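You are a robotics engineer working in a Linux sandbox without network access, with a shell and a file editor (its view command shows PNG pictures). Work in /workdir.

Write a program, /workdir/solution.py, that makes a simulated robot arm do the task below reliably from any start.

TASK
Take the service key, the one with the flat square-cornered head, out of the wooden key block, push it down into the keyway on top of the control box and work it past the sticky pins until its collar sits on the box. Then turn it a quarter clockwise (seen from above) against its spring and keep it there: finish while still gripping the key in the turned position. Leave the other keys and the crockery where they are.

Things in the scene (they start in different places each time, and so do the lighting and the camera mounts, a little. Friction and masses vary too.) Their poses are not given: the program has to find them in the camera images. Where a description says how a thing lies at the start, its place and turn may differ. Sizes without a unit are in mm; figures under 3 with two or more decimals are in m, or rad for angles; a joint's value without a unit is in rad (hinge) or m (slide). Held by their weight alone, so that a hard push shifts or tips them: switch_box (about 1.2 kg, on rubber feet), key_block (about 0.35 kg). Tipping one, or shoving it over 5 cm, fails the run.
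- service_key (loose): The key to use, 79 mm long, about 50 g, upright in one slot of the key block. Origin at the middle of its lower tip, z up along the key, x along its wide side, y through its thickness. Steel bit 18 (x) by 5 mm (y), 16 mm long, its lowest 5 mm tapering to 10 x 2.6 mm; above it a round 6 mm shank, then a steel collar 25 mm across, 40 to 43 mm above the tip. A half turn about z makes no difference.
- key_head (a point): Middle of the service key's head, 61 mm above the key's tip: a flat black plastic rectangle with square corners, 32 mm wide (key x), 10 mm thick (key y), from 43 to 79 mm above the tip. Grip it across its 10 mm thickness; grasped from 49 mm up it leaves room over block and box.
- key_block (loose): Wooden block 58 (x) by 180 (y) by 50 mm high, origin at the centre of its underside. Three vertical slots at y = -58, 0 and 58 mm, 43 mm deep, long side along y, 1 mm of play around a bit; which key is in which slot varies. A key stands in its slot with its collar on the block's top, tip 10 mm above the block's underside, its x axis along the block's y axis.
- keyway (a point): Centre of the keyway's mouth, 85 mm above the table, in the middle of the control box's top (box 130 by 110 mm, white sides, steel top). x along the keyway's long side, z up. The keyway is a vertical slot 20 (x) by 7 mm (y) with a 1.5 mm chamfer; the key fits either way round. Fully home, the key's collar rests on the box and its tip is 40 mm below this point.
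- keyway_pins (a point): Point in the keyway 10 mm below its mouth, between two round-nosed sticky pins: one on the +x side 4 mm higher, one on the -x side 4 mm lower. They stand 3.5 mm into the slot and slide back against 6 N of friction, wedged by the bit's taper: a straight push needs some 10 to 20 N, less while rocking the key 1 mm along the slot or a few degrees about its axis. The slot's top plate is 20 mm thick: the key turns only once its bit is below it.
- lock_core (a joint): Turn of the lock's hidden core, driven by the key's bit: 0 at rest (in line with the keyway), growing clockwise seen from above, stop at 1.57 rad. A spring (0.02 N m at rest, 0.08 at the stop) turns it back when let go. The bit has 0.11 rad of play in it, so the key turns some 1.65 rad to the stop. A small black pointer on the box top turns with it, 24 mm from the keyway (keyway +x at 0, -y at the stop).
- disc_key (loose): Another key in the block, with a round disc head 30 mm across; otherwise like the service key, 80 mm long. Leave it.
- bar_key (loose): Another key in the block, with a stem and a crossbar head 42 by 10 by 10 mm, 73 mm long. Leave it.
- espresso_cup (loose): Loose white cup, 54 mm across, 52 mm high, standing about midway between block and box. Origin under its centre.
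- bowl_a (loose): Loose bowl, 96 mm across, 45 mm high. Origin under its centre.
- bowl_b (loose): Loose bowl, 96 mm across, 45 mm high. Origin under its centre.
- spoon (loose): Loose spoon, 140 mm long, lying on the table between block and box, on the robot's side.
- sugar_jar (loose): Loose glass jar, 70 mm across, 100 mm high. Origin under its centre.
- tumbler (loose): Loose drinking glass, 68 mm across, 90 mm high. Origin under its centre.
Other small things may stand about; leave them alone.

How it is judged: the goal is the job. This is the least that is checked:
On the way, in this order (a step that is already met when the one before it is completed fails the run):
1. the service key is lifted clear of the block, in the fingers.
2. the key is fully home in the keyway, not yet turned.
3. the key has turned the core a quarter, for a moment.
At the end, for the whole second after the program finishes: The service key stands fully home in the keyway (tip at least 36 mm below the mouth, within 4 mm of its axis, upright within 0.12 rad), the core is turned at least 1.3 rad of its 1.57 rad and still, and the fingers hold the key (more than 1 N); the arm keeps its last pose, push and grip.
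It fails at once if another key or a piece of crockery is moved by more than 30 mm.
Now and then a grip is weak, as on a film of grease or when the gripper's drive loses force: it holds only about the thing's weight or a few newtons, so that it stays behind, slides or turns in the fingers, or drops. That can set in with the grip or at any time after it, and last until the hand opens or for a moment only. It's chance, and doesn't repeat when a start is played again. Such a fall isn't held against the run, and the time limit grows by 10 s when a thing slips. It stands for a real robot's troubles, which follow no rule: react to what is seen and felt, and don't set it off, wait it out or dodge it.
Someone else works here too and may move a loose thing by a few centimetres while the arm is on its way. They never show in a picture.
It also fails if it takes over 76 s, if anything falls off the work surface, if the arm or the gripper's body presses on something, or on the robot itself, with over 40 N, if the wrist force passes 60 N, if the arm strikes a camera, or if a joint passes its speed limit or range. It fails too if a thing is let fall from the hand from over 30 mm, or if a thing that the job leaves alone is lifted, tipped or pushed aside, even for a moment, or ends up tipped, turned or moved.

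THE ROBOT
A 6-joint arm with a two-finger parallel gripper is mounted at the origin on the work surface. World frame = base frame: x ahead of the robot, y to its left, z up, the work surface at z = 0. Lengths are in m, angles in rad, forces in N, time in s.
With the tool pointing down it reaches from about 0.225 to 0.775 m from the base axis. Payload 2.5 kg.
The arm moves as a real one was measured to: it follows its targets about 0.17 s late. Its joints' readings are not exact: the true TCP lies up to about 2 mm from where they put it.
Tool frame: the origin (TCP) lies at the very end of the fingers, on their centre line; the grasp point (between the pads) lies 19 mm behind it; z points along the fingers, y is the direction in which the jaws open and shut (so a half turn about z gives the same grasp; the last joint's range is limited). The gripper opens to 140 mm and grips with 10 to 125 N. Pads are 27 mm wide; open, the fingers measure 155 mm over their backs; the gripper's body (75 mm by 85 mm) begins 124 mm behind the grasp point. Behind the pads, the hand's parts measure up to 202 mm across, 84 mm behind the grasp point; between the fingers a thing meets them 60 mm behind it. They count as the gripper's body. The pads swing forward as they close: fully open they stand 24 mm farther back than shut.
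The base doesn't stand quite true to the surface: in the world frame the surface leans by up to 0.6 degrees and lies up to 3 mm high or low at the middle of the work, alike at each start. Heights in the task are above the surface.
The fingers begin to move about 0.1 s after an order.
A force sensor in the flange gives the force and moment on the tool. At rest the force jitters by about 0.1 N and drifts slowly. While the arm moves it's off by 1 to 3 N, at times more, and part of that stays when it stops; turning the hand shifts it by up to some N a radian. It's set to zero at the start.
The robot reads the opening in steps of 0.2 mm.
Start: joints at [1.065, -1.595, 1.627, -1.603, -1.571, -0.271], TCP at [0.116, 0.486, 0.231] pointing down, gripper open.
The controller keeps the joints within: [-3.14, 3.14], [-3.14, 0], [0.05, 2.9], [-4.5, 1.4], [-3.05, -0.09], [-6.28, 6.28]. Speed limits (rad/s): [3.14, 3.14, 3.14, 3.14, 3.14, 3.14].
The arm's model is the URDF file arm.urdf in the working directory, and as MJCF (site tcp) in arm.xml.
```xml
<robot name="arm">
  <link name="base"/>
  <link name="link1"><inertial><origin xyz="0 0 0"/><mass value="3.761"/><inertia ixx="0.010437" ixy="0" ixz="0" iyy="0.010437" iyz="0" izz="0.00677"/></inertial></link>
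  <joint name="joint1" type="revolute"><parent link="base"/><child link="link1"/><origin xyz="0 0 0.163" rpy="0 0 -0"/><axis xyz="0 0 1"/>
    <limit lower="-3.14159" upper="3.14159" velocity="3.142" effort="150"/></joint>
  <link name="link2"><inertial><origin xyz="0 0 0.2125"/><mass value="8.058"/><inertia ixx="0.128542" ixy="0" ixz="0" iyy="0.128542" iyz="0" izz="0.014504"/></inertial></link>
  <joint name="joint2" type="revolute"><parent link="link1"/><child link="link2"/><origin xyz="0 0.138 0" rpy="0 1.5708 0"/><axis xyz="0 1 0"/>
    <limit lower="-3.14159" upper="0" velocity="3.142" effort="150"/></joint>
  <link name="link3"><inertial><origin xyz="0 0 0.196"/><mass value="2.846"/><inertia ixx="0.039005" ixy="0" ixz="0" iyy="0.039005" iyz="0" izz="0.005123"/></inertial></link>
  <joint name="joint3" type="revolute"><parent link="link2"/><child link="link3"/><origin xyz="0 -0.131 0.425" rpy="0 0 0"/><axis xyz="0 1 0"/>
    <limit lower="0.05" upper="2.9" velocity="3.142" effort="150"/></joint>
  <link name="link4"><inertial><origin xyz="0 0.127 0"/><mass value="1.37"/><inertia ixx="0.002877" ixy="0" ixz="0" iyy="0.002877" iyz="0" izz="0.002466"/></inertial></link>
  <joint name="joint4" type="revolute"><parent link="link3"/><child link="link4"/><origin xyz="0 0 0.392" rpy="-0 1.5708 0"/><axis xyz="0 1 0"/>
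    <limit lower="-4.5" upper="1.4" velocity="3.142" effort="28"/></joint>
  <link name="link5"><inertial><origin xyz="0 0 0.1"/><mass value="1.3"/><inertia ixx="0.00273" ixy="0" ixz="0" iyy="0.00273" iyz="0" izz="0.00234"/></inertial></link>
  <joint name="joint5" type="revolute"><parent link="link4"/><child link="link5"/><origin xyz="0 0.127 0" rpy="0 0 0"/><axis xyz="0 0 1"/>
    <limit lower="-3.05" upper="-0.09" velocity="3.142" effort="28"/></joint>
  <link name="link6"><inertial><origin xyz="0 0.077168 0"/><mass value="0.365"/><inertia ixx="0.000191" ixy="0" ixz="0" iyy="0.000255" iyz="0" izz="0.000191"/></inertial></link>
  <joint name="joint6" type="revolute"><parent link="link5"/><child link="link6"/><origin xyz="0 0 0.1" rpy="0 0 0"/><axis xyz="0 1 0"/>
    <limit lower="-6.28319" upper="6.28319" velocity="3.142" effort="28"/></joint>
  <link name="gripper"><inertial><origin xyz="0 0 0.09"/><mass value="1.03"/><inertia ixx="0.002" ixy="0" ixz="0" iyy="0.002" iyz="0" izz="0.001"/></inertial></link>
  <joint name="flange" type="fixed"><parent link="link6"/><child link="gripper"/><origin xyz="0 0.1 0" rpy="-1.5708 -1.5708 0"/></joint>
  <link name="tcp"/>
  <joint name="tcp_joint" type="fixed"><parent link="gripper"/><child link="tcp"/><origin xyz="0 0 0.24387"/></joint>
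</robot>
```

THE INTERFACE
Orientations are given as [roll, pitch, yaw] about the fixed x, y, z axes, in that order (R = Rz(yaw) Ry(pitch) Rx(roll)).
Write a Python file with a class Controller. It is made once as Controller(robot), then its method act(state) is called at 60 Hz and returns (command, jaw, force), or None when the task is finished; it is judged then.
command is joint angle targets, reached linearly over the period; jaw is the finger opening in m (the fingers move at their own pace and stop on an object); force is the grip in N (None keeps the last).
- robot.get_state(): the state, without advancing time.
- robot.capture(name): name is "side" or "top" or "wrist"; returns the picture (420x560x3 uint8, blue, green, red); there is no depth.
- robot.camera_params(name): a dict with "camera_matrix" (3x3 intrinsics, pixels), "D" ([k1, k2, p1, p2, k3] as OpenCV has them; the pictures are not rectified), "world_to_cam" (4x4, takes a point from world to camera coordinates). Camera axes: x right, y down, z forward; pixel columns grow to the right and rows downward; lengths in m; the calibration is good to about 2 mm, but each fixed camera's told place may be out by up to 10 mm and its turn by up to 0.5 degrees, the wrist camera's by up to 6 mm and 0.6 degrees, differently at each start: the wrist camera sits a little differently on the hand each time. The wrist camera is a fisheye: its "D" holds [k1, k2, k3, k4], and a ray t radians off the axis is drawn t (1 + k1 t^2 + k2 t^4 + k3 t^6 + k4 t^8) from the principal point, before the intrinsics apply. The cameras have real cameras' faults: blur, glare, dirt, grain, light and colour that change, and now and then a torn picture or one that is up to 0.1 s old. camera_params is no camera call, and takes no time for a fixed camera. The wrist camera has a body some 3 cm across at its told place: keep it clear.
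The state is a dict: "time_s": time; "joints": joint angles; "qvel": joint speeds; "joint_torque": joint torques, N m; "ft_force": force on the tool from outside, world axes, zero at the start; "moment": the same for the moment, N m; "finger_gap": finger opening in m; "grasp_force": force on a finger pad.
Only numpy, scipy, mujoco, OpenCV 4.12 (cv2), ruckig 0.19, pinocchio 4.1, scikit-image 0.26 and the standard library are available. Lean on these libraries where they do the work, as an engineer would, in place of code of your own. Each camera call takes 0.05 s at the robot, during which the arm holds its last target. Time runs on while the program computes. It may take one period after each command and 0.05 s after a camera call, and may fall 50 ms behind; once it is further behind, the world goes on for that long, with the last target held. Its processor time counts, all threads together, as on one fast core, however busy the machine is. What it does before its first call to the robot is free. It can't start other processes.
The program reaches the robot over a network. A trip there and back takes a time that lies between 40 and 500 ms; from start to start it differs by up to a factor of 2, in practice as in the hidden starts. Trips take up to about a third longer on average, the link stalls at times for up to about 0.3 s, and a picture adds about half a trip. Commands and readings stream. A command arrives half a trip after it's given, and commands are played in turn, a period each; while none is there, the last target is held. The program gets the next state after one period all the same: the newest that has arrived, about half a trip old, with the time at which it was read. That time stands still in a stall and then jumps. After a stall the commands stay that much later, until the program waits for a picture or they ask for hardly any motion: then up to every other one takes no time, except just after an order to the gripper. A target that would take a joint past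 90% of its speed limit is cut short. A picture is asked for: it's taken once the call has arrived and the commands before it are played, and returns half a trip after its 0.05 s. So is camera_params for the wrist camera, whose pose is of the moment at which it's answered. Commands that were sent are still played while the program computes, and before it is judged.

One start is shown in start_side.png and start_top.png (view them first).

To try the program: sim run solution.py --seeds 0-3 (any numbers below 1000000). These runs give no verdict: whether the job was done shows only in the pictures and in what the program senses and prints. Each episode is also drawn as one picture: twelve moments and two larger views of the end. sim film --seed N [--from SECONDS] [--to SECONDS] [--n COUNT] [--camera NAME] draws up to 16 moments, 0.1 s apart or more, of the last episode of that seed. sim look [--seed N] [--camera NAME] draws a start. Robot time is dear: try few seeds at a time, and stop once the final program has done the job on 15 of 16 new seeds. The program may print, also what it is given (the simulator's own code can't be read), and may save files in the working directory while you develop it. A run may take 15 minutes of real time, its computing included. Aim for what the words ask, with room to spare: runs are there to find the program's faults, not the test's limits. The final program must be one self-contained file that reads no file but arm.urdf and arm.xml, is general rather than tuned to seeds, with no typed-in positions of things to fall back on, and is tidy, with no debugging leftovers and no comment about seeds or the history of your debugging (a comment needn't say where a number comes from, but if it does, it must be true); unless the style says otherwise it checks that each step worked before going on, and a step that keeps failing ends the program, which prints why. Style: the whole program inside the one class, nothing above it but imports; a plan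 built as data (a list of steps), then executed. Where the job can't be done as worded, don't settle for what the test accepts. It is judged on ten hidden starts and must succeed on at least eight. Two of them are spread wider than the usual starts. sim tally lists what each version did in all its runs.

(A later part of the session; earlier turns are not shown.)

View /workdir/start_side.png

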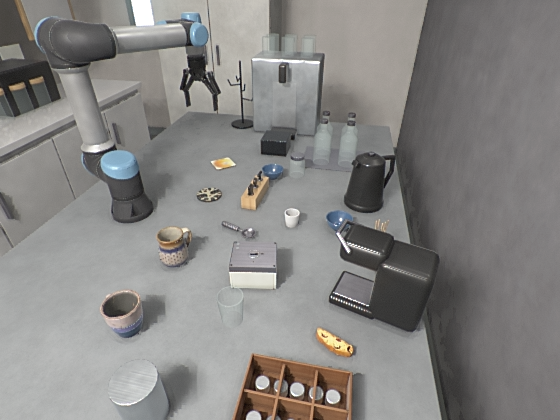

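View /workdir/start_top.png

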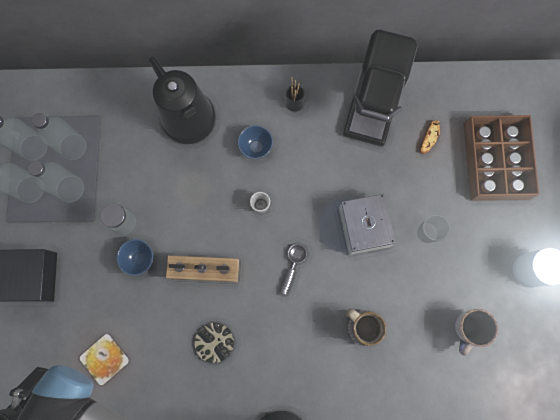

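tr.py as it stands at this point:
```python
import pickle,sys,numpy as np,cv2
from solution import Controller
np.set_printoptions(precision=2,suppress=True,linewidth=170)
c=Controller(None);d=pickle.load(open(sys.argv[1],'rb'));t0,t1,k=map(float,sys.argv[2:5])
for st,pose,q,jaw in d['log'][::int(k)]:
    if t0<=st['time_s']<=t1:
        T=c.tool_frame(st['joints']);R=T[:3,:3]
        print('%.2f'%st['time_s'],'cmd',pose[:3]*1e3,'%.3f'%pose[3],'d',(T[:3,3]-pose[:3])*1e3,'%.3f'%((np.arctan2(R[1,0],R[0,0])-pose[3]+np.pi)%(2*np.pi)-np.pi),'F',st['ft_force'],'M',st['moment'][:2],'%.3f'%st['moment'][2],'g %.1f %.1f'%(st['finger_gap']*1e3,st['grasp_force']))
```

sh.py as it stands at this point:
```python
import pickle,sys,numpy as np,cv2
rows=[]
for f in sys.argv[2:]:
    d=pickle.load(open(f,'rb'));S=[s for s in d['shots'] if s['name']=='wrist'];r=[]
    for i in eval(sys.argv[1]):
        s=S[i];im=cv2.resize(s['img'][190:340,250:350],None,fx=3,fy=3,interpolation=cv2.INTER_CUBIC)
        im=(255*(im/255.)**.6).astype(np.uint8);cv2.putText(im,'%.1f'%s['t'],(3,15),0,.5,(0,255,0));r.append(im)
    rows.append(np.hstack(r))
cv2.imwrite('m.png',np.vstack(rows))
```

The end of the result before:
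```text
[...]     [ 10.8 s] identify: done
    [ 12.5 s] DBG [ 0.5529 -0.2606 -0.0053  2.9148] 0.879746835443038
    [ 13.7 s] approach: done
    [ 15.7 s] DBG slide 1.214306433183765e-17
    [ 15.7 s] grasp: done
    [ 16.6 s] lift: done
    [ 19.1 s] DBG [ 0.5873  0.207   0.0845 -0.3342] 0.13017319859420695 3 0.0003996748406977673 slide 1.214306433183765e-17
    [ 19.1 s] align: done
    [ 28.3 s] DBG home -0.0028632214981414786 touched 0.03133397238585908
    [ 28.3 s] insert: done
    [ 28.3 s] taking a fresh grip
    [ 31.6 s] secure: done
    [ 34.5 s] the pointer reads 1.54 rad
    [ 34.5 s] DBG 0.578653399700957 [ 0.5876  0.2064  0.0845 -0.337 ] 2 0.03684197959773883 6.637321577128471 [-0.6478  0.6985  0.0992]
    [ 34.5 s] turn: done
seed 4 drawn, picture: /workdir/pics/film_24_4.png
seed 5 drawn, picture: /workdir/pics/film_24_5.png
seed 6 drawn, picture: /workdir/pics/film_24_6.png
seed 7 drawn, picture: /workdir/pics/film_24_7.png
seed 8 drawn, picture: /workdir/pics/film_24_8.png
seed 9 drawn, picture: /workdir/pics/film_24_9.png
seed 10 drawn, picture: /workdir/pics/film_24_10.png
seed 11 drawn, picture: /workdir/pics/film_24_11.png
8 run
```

```bash
cd /workdir; python3 tr.py data/r_1799221462.531.pkl 18.5 33 10; python3 tr.py data/r_1799221462.454.pkl 23 30 10; python3 sh.py '[-4,-3,-2,-1]' data/r_1799221462.531.pkl data/r_1799221462.454.pkl data/r_1799221580.722.pkl
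```

View /workdir/m.png

```text
18.62 cmd [548.15 157.11 138.1 ] -0.292 d [-0.04 -0.    0.51] -0.000 F [ 1.36  3.92 -0.51] M [ 0.13 -0.04] -0.043 g 9.0 29.4
18.78 cmd [548.15 157.11 136.43] -0.292 d [-0.02  0.01  2.  ] -0.000 F [ 0.97  4.05 -0.31] M [ 0.14 -0.03] -0.042 g 9.0 29.4
18.95 cmd [548.15 157.11 134.77] -0.292 d [-0.01 -0.02  2.8 ] -0.000 F [1.43 3.8  0.12] M [ 0.13 -0.04] -0.037 g 9.0 29.4
19.12 cmd [548.15 157.11 133.16] -0.292 d [-0.01 -0.01  2.87] -0.000 F [ 0.68  3.99 -0.99] M [ 0.13 -0.05] -0.039 g 9.0 29.4
19.28 cmd [548.15 157.11 131.5 ] -0.292 d [-0.05  0.01  2.9 ] 0.000 F [ 1.5   4.3  -0.67] M [ 0.15 -0.05] -0.042 g 9.0 29.4
19.45 cmd [548.15 157.11 129.91] -0.292 d [-0.02  0.01  2.9 ] 0.000 F [ 0.89  4.65 -0.24] M [ 0.14 -0.04] -0.046 g 9.0 29.4
19.62 cmd [548.15 157.11 128.29] -0.292 d [-0.   -0.01  2.9 ] -0.000 F [ 1.9   5.37 -0.19] M [ 0.16 -0.05] -0.048 g 9.0 29.4
19.78 cmd [548.15 157.11 126.68] -0.292 d [-0.04  0.02  2.86] 0.000 F [ 0.93  5.19 -0.13] M [ 0.16 -0.04] -0.054 g 9.0 29.4
19.95 cmd [548.15 157.11 125.09] -0.292 d [-0.04  0.    2.84] 0.000 F [ 1.1   5.6  -0.24] M [ 0.17 -0.03] -0.056 g 9.0 29.4
20.12 cmd [548.15 157.11 123.43] -0.292 d [-0.03 -0.01  2.9 ] -0.000 F [ 1.36  4.96 -0.21] M [ 0.15 -0.05] -0.039 g 9.0 29.4
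20.28 cmd [548.15 157.11 121.86] -0.292 d [-0.03 -0.02  2.86] -0.000 F [1.77 4.15 0.33] M [ 0.13 -0.05] -0.037 g 9.0 29.4
20.45 cmd [548.15 157.11 120.29] -0.292 d [-0.06  0.    2.79] -0.000 F [2.03 5.28 1.27] M [0.19 0.07] -0.049 g 9.0 29.5
20.62 cmd [548.15 157.11 119.25] -0.292 d [ 0.2 -0.   2.6] 0.000 F [1.72 3.91 3.75] M [0.05 0.  ] -0.047 g 9.0 29.4
20.78 cmd [548.15 157.11 117.92] -0.292 d [ 0.2  -0.01  2.61] -0.000 F [0.86 4.22 3.56] M [0.11 0.08] -0.034 g 9.0 29.4
20.95 cmd [548.15 157.11 116.68] -0.292 d [ 0.21 -0.    2.59] 0.000 F [0.35 4.93 3.89] M [0.18 0.04] -0.033 g 9.0 29.4
21.12 cmd [548.15 157.11 115.74] -0.303 d [0.24 0.04 2.36] 0.011 F [-0.57  5.01  6.84] M [0.24 0.32] -0.053 g 9.2 30.0
21.28 cmd [548.15 157.11 114.34] -0.282 d [0.23 0.06 2.5 ] -0.010 F [0.84 5.   3.7 ] M [0.2 0. ] -0.049 g 9.2 29.2
21.45 cmd [548.15 157.11 113.08] -0.280 d [0.2  0.02 2.67] -0.019 F [1.7  4.59 2.81] M [ 0.14 -0.09] -0.056 g 9.2 28.8
21.62 cmd [548.15 157.11 111.64] -0.293 d [0.16 0.01 2.69] 0.012 F [1.43 4.84 2.34] M [ 0.12 -0.09] -0.058 g 9.2 28.5
21.78 cmd [548.15 157.11 110.76] -0.307 d [ 0.25 -0.01  2.37] 0.022 F [0.74 4.61 6.75] M [0.11 0.18] -0.049 g 9.2 29.1
21.95 cmd [548.15 157.11 110.02] -0.281 d [0.48 0.08 2.16] -0.014 F [0.59 4.59 9.5 ] M [0.22 0.09] -0.045 g 9.2 30.7
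22.12 cmd [548.15 157.11 108.99] -0.250 d [0.53 0.08 2.32] -0.051 F [1.88 5.04 7.25] M [ 0.14 -0.04] -0.054 g 9.2 31.0
22.28 cmd [548.15 157.11 108.14] -0.306 d [ 0.56 -0.    2.35] 0.037 F [2.19 5.27 6.99] M [ 0.15 -0.08] -0.060 g 9.2 29.2
22.45 cmd [548.15 157.11 107.25] -0.338 d [0.52 0.   2.36] 0.069 F [1.19 5.5  5.22] M [ 0.16 -0.03] -0.053 g 9.2 28.2
22.62 cmd [548.15 157.11 105.68] -0.285 d [ 0.24 -0.    2.67] -0.031 F [1.86 4.69 2.82] M [ 0.14 -0.11] -0.027 g 9.2 26.6
22.78 cmd [548.15 157.11 104.36] -0.283 d [0.15 0.01 2.7 ] -0.030 F [0.66 4.83 2.4 ] M [ 0.15 -0.03] -0.051 g 9.2 26.3
22.95 cmd [548.15 157.11 102.72] -0.293 d [0.06 0.01 2.83] 0.005 F [ 2.46  4.38 -0.28] M [ 0.12 -0.17] -0.034 g 9.2 25.4
23.12 cmd [548.15 157.11 101.14] -0.293 d [ 0.03 -0.02  2.85] 0.005 F [1.44 4.07 0.07] M [ 0.09 -0.19] -0.045 g 9.2 28.6
23.28 cmd [548.15 157.11  99.61] -0.291 d [ 0.04 -0.01  2.8 ] -0.001 F [1.92 4.38 1.07] M [ 0.09 -0.18] -0.041 g 9.2 28.6
23.45 cmd [548.15 157.11  98.  ] -0.291 d [ 0.05 -0.02  2.84] -0.001 F [1.85 3.87 0.57] M [ 0.09 -0.19] -0.040 g 9.2 28.6
23.62 cmd [548.15 157.11  96.71] -0.292 d [ 0.04 -0.02  2.56] 0.000 F [ 2.06  4.15 -0.99] M [ 0.09 -0.21] -0.037 g 9.2 28.6
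23.78 cmd [548.15 157.11  95.7 ] -0.292 d [ 0.   -0.01  1.97] 0.000 F [ 1.49  3.96 -0.45] M [ 0.1 -0.1] -0.033 g 9.2 28.6
23.95 cmd [548.15 157.11  94.63] -0.292 d [-0.05  0.01  1.99] -0.000 F [1.01 4.38 0.21] M [ 0.14 -0.03] -0.037 g 9.2 28.6
24.12 cmd [548.15 157.11  93.42] -0.292 d [-0.03 -0.01  2.01] 0.000 F [1.24 3.98 0.02] M [ 0.13 -0.03] -0.043 g 9.2 28.6
24.28 cmd [548.15 157.11  92.33] -0.292 d [-0.03 -0.    2.  ] 0.000 F [1.37 4.47 0.09] M [ 0.15 -0.04] -0.042 g 9.2 28.6
24.45 cmd [548.15 157.11  91.15] -0.292 d [-0.03  0.    2.04] -0.000 F [ 1.27  4.9  -0.38] M [ 0.15 -0.04] -0.043 g 9.2 28.6
24.62 cmd [548.15 157.11  89.99] -0.292 d [-0.04 -0.01  2.05] 0.000 F [ 1.61  4.65 -0.52] M [ 0.15 -0.05] -0.045 g 9.2 28.6
24.78 cmd [548.15 157.11  88.86] -0.292 d [-0.05  0.03  2.03] 0.000 F [ 1.79  4.37 -0.25] M [ 0.15 -0.06] -0.043 g 9.2 28.6
24.95 cmd [548.15 157.11  87.67] -0.292 d [-0.05 -0.    2.07] 0.000 F [ 1.17  4.55 -0.72] M [ 0.15 -0.04] -0.045 g 9.2 28.6
25.12 cmd [548.15 157.11  86.54] -0.292 d [-0.04  0.03  2.05] 0.000 F [ 1.87  4.66 -0.52] M [ 0.15 -0.06] -0.041 g 9.2 28.6
25.28 cmd [548.15 157.11  85.97] -0.292 d [ 0.25 -0.08  1.74] -0.000 F [2.01 4.31 3.53] M [-0.07 -0.22] -0.049 g 9.2 30.2
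25.45 cmd [548.15 157.11  85.97] -0.292 d [ 0.6  -0.15  1.46] -0.000 F [-2.05  2.77 14.6 ] M [-0.36  0.95] -0.035 g 9.2 37.0
25.62 cmd [548.15 157.11  85.97] -0.292 d [ 0.8  -0.15  1.41] -0.000 F [-1.78  2.87 16.35] M [-0.35  0.96] -0.046 g 9.4 31.6
25.78 cmd [548.15 157.11  85.97] -0.292 d [ 0.83 -0.16  1.39] -0.000 F [-1.73  2.88 17.15] M [-0.37  1.02] -0.046 g 9.4 29.4
25.95 cmd [548.15 157.11  85.97] -0.292 d [ 0.83 -0.15  1.41] -0.000 F [-1.77  2.71 17.47] M [-0.37  1.02] -0.047 g 9.4 29.4
26.12 cmd [548.15 157.11  87.07] -0.292 d [ 0.82 -0.13  0.3 ] -0.000 F [-1.77  2.8  16.92] M [-0.37  1.03] -0.042 g 9.4 29.4
26.28 cmd [548.15 157.11  87.1 ] -0.292 d [ 0.74 -0.12  0.33] -0.000 F [ 0.61  3.12 11.1 ] M [-0.3   0.26] -0.034 g 9.4 26.8
26.45 cmd [548.15 157.11  87.1 ] -0.292 d [ 0.56 -0.13  0.48] -0.000 F [1.89 3.64 4.98] M [-0.11 -0.31] -0.047 g 9.4 22.7
26.62 cmd [548.15 157.11  87.1 ] -0.292 d [ 0.51 -0.12  0.52] -0.000 F [1.78 3.83 4.98] M [-0.07 -0.38] -0.050 g 9.2 29.0
26.78 cmd [548.15 157.11  87.1 ] -0.292 d [ 0.5  -0.11  0.52] -0.000 F [2.35 3.82 4.15] M [-0.07 -0.41] -0.060 g 9.2 29.4
26.95 cmd [548.15 157.11  87.1 ] -0.292 d [ 0.52 -0.09  0.54] -0.000 F [2.15 3.96 4.87] M [-0.07 -0.41] -0.048 g 9.2 29.4
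27.12 cmd [548.15 157.11  87.1 ] -0.292 d [ 0.17 -0.16  0.28] -0.000 F [1.28 4.78 0.08] M [ 0.13 -0.04] -0.043 g 25.2 0.0
27.28 cmd [548.15 157.11  91.17] -0.292 d [ 0.02 -0.02 -4.05] -0.000 F [1.91 4.97 0.71] M [ 0.15 -0.06] -0.049 g 34.0 0.0
27.45 cmd [548.15 157.11  96.33] -0.292 d [-0.09  0.01 -8.46] 0.000 F [1.7  4.   0.15] M [ 0.14 -0.05] -0.043 g 34.0 0.0
27.62 cmd [548.15 157.11  96.43] -0.292 d [-0.02 -0.01 -3.79] -0.000 F [ 1.11  3.99 -0.53] M [ 0.15 -0.05] -0.044 g 34.0 0.0
27.78 cmd [548.15 157.11  96.43] -0.292 d [ 0.05  0.   -0.62] 0.000 F [1.51 4.26 0.13] M [ 0.13 -0.06] -0.040 g 34.0 0.0
27.95 cmd [548.15 157.11  96.43] -0.292 d [ 0.05 -0.   -0.08] 0.000 F [1.46 4.12 0.  ] M [ 0.14 -0.04] -0.035 g 34.0 0.0
28.12 cmd [548.15 157.11  96.43] -0.292 d [-0.01  0.01 -0.02] 0.000 F [ 1.34  4.18 -0.28] M [ 0.14 -0.05] -0.040 g 29.9 0.0
28.28 cmd [548.15 157.11  96.18] -0.292 d [0.13 0.   0.43] 0.000 F [1.32 3.86 1.1 ] M [ 0.11 -0.08] -0.036 g 8.3 40.6
28.45 cmd [548.15 157.11  95.68] -0.292 d [0.13 0.   0.86] 0.000 F [1.4  3.96 1.82] M [0.11 0.02] -0.036 g 8.3 40.7
28.62 cmd [548.15 157.11  95.28] -0.292 d [0.22 0.   1.21] 0.000 F [-0.46  3.4   6.4 ] M [0.04 0.49] -0.034 g 8.3 41.2
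28.78 cmd [548.15 157.11  95.28] -0.292 d [ 0.42 -0.    1.1 ] 0.000 F [-1.07  3.68 11.28] M [-0.06  0.89] -0.039 g 8.3 41.7
28.95 cmd [548.15 157.11  95.28] -0.292 d [ 0.52 -0.02  1.06] 0.000 F [-2.16  2.91 13.46] M [-0.11  1.1 ] -0.043 g 8.3 41.9
29.12 cmd [548.15 157.11  95.32] -0.292 d [ 0.52 -0.02  1.04] 0.000 F [-2.12  3.32 13.47] M [-0.11  1.14] -0.047 g 8.3 41.9
29.28 cmd [548.15 157.11  96.09] -0.292 d [ 0.53 -0.03  0.26] 0.000 F [-2.41  3.49 13.58] M [-0.11  1.15] -0.043 g 8.3 41.9
29.45 cmd [548.15 157.11  96.09] -0.292 d [ 0.41 -0.03  0.37] 0.000 F [0.58 3.74 6.27] M [-0.01  0.24] -0.043 g 8.3 41.3
29.62 cmd [548.15 157.11  96.09] -0.292 d [ 0.38 -0.01  0.41] -0.000 F [1.02 3.97 3.59] M [ 0.04 -0.23] -0.047 g 8.3 41.0
29.78 cmd [548.15 157.11  96.09] -0.292 d [ 0.38 -0.04  0.42] 0.000 F [1.46 3.77 3.77] M [ 0.05 -0.25] -0.041 g 8.3 41.0
29.95 cmd [548.15 157.11  96.09] -0.331 d [ 0.36 -0.04  0.41] 0.040 F [1.44 3.68 3.37] M [ 0.04 -0.26] -0.044 g 8.3 41.0
30.12 cmd [548.15 157.11  96.09] -0.475 d [ 0.35 -0.06  0.41] 0.176 F [0.57 3.62 4.12] M [ 0.04 -0.04] -0.041 g 8.3 41.0
30.28 cmd [548.15 157.11  96.09] -0.642 d [ 0.3  -0.01  0.44] 0.271 F [1.01 5.05 4.25] M [0.1  0.14] -0.029 g 8.3 41.0
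30.45 cmd [548.15 157.11  96.09] -0.808 d [ 0.23 -0.16  0.45] 0.296 F [1.5  3.93 4.89] M [-0.31  0.46] -0.006 g 8.3 41.1
30.62 cmd [548.15 157.11  96.09] -0.975 d [ 0.22 -0.17  0.44] 0.300 F [1.16 3.77 5.92] M [-0.36  0.49] -0.005 g 8.3 41.1
30.78 cmd [548.15 157.11  96.09] -1.142 d [ 0.21 -0.2   0.43] 0.301 F [0.62 2.97 6.86] M [-0.39  0.48] 0.002 g 8.3 41.1
30.95 cmd [548.15 157.11  96.09] -1.308 d [ 0.2 -0.2  0.4] 0.301 F [3.02 3.61 5.33] M [-0.42  0.45] 0.005 g 8.3 41.1
31.12 cmd [548.15 157.11  96.09] -1.475 d [ 0.21 -0.21  0.43] 0.301 F [2.55 2.47 4.98] M [-0.46  0.44] 0.013 g 8.3 41.1
31.28 cmd [548.15 157.11  96.09] -1.642 d [ 0.19 -0.2   0.41] 0.301 F [3.38 2.   5.99] M [-0.45  0.41] 0.010 g 8.3 41.1
31.45 cmd [548.15 157.11  96.09] -1.808 d [ 0.19 -0.2   0.42] 0.301 F [2.33 2.97 5.04] M [-0.49  0.42] 0.021 g 8.3 41.1
31.62 cmd [548.15 157.11  96.09] -1.956 d [ 0.2  -0.22  0.44] 0.282 F [3.68 2.22 5.88] M [-0.48  0.41] 0.023 g 8.3 41.1
31.78 cmd [548.15 157.11  96.09] -2.001 d [ 0.21 -0.23  0.43] 0.163 F [3.49 2.15 5.04] M [-0.53  0.41] 0.028 g 8.3 41.1
31.95 cmd [548.15 157.11  96.09] -2.002 d [ 0.2  -0.24  0.41] 0.045 F [4.48 1.35 5.85] M [-0.54  0.43] 0.027 g 8.3 41.1
32.12 cmd [548.15 157.11  96.09] -2.002 d [ 0.2  -0.25  0.41] 0.008 F [2.63 1.   4.92] M [-0.57  0.46] 0.041 g 8.3 41.1
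32.28 cmd [548.15 157.11  96.09] -2.002 d [ 0.19 -0.22  0.43] 0.001 F [3.21 0.93 4.98] M [-0.57  0.45] 0.042 g 8.3 41.1
23.11 cmd [493.28 256.93 105.98] -0.090 d [ 0.43 -0.07  2.87] 0.000 F [ 4.1  -4.57  0.71] M [-0.22 -1.07] 0.143 g 8.3 40.5
23.27 cmd [493.28 256.93 104.59] -0.090 d [ 0.46 -0.08  2.86] -0.000 F [ 3.94 -4.5   0.75] M [-0.25 -1.06] 0.146 g 8.3 40.5
23.44 cmd [493.28 256.93 103.07] -0.090 d [ 0.34 -0.08  2.9 ] -0.000 F [ 3.48 -4.49 -0.13] M [-0.22 -0.88] 0.141 g 8.3 40.5
23.61 cmd [493.28 256.93 101.54] -0.090 d [ 0.04 -0.05  2.88] -0.000 F [ 1.54 -4.41  0.57] M [-0.16 -0.11] 0.138 g 8.3 40.4
23.77 cmd [493.28 256.93  99.99] -0.090 d [-0.02 -0.03  2.91] 0.000 F [ 1.2  -4.24  0.2 ] M [-0.17 -0.04] 0.138 g 8.3 40.5
23.94 cmd [493.28 256.93  99.26] -0.090 d [-0.02 -0.03  2.11] -0.000 F [ 2.03 -4.38 -0.91] M [-0.16 -0.06] 0.149 g 8.3 40.5
24.11 cmd [493.28 256.93  98.14] -0.090 d [-0.03 -0.03  2.04] -0.000 F [ 1.97 -4.26  0.02] M [-0.18 -0.05] 0.157 g 8.3 40.5
24.27 cmd [493.28 256.93  96.98] -0.090 d [-0.04 -0.04  2.06] 0.000 F [ 1.55 -4.56 -0.22] M [-0.19 -0.05] 0.160 g 8.3 40.5
24.44 cmd [493.28 256.93  95.93] -0.090 d [-0.02 -0.02  2.07] -0.000 F [ 1.54 -5.16 -0.35] M [-0.21 -0.04] 0.161 g 8.3 40.5
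24.61 cmd [493.28 256.93  94.8 ] -0.090 d [-0.02 -0.03  2.07] 0.000 F [ 1.95 -4.13 -0.29] M [-0.19 -0.06] 0.149 g 8.3 40.5
24.77 cmd [493.28 256.93  94.22] -0.090 d [ 0.12 -0.02  1.8 ] 0.000 F [ 0.41 -5.17  6.37] M [-0.42  0.34] 0.136 g 8.5 41.2
24.94 cmd [493.28 256.93  94.22] -0.090 d [ 0.65 -0.02  1.57] -0.000 F [-1.12 -6.92 17.27] M [-0.89  0.95] 0.143 g 8.5 42.3
25.11 cmd [493.28 256.93  94.22] -0.090 d [0.88 0.   1.56] -0.000 F [-1.81 -6.95 20.13] M [-1.03  1.09] 0.137 g 8.5 42.6
25.27 cmd [493.28 256.93  94.22] -0.090 d [0.88 0.   1.53] -0.000 F [-2.19 -6.92 20.29] M [-1.05  1.2 ] 0.133 g 8.5 42.6
25.44 cmd [493.28 256.93  94.22] -0.090 d [0.88 0.   1.53] -0.000 F [-2.1  -7.13 20.19] M [-1.05  1.21] 0.136 g 8.5 42.6
25.61 cmd [493.28 256.93  95.55] -0.090 d [ 0.89 -0.04  0.2 ] -0.000 F [-2.28 -6.96 20.14] M [-1.05  1.21] 0.136 g 8.5 42.6
25.77 cmd [493.28 256.93  95.57] -0.090 d [ 0.78 -0.02  0.27] -0.000 F [-0.06 -6.41 14.07] M [-0.83  0.48] 0.140 g 8.5 42.0
25.94 cmd [493.28 256.93  95.57] -0.090 d [ 0.55 -0.05  0.41] -0.000 F [ 2.18 -5.58  5.92] M [-0.51 -0.33] 0.134 g 8.5 41.1
26.11 cmd [493.28 256.93  95.57] -0.090 d [ 0.46 -0.07  0.42] -0.000 F [ 1.86 -5.66  4.86] M [-0.43 -0.3 ] 0.135 g 8.5 41.0
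26.27 cmd [493.28 256.93  95.57] -0.102 d [ 0.44 -0.06  0.45] 0.012 F [ 2.4  -5.43  4.92] M [-0.42 -0.33] 0.129 g 8.5 41.0
26.44 cmd [493.28 256.93  95.57] -0.208 d [ 0.43 -0.05  0.46] 0.117 F [ 2.01 -4.98  4.77] M [-0.43 -0.24] 0.138 g 8.5 41.0
26.61 cmd [493.28 256.93  95.57] -0.373 d [ 0.33 -0.03  0.44] 0.252 F [ 0.71 -4.82  6.17] M [-0.43  0.1 ] 0.135 g 8.5 41.0
26.77 cmd [493.28 256.93  95.57] -0.540 d [ 0.28 -0.14  0.44] 0.305 F [ 0.55 -6.26  7.47] M [-0.91  0.37] 0.192 g 8.5 41.2
26.94 cmd [493.28 256.93  95.57] -0.707 d [ 0.29 -0.17  0.44] 0.316 F [ 0.37 -7.49  5.21] M [-0.85  0.31] 0.235 g 8.5 41.2
27.11 cmd [493.28 256.93  95.57] -0.873 d [ 0.3  -0.17  0.47] 0.317 F [ 0.08 -6.55  5.41] M [-0.83  0.26] 0.255 g 8.5 41.1
27.27 cmd [493.28 256.93  95.57] -1.040 d [ 0.31 -0.17  0.43] 0.317 F [ 0.12 -7.29  5.87] M [-0.8  0.2] 0.256 g 8.5 41.1
27.44 cmd [493.28 256.93  95.57] -1.207 d [ 0.32 -0.15  0.43] 0.317 F [-0.41 -7.93  4.87] M [-0.81  0.16] 0.290 g 8.5 41.1
27.61 cmd [493.28 256.93  95.57] -1.373 d [ 0.34 -0.14  0.43] 0.317 F [ 0.67 -7.77  5.85] M [-0.8   0.17] 0.298 g 8.5 41.1
27.77 cmd [493.28 256.93  95.57] -1.540 d [ 0.34 -0.16  0.42] 0.317 F [-1.33 -9.01  5.65] M [-0.8   0.12] 0.324 g 8.5 41.1
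27.94 cmd [493.28 256.93  95.57] -1.703 d [ 0.36 -0.16  0.4 ] 0.314 F [-1.71 -8.44  5.1 ] M [-0.79  0.05] 0.321 g 8.3 41.1
28.11 cmd [493.28 256.93  95.57] -1.793 d [ 0.36 -0.17  0.41] 0.237 F [-2.33 -6.89  4.89] M [-0.8   0.02] 0.330 g 8.3 41.0
28.27 cmd [493.28 256.93  95.57] -1.800 d [ 0.38 -0.17  0.41] 0.094 F [-3.01 -7.56  4.96] M [-0.81 -0.01] 0.323 g 8.3 41.0
28.44 cmd [493.28 256.93  95.57] -1.800 d [ 0.38 -0.18  0.41] 0.019 F [-2.52 -7.61  4.74] M [-0.84 -0.03] 0.324 g 8.3 41.0
28.61 cmd [493.28 256.93  95.57] -1.800 d [ 0.41 -0.18  0.44] 0.003 F [-2.5  -8.4   4.35] M [-0.84 -0.03] 0.318 g 8.3 41.0
```

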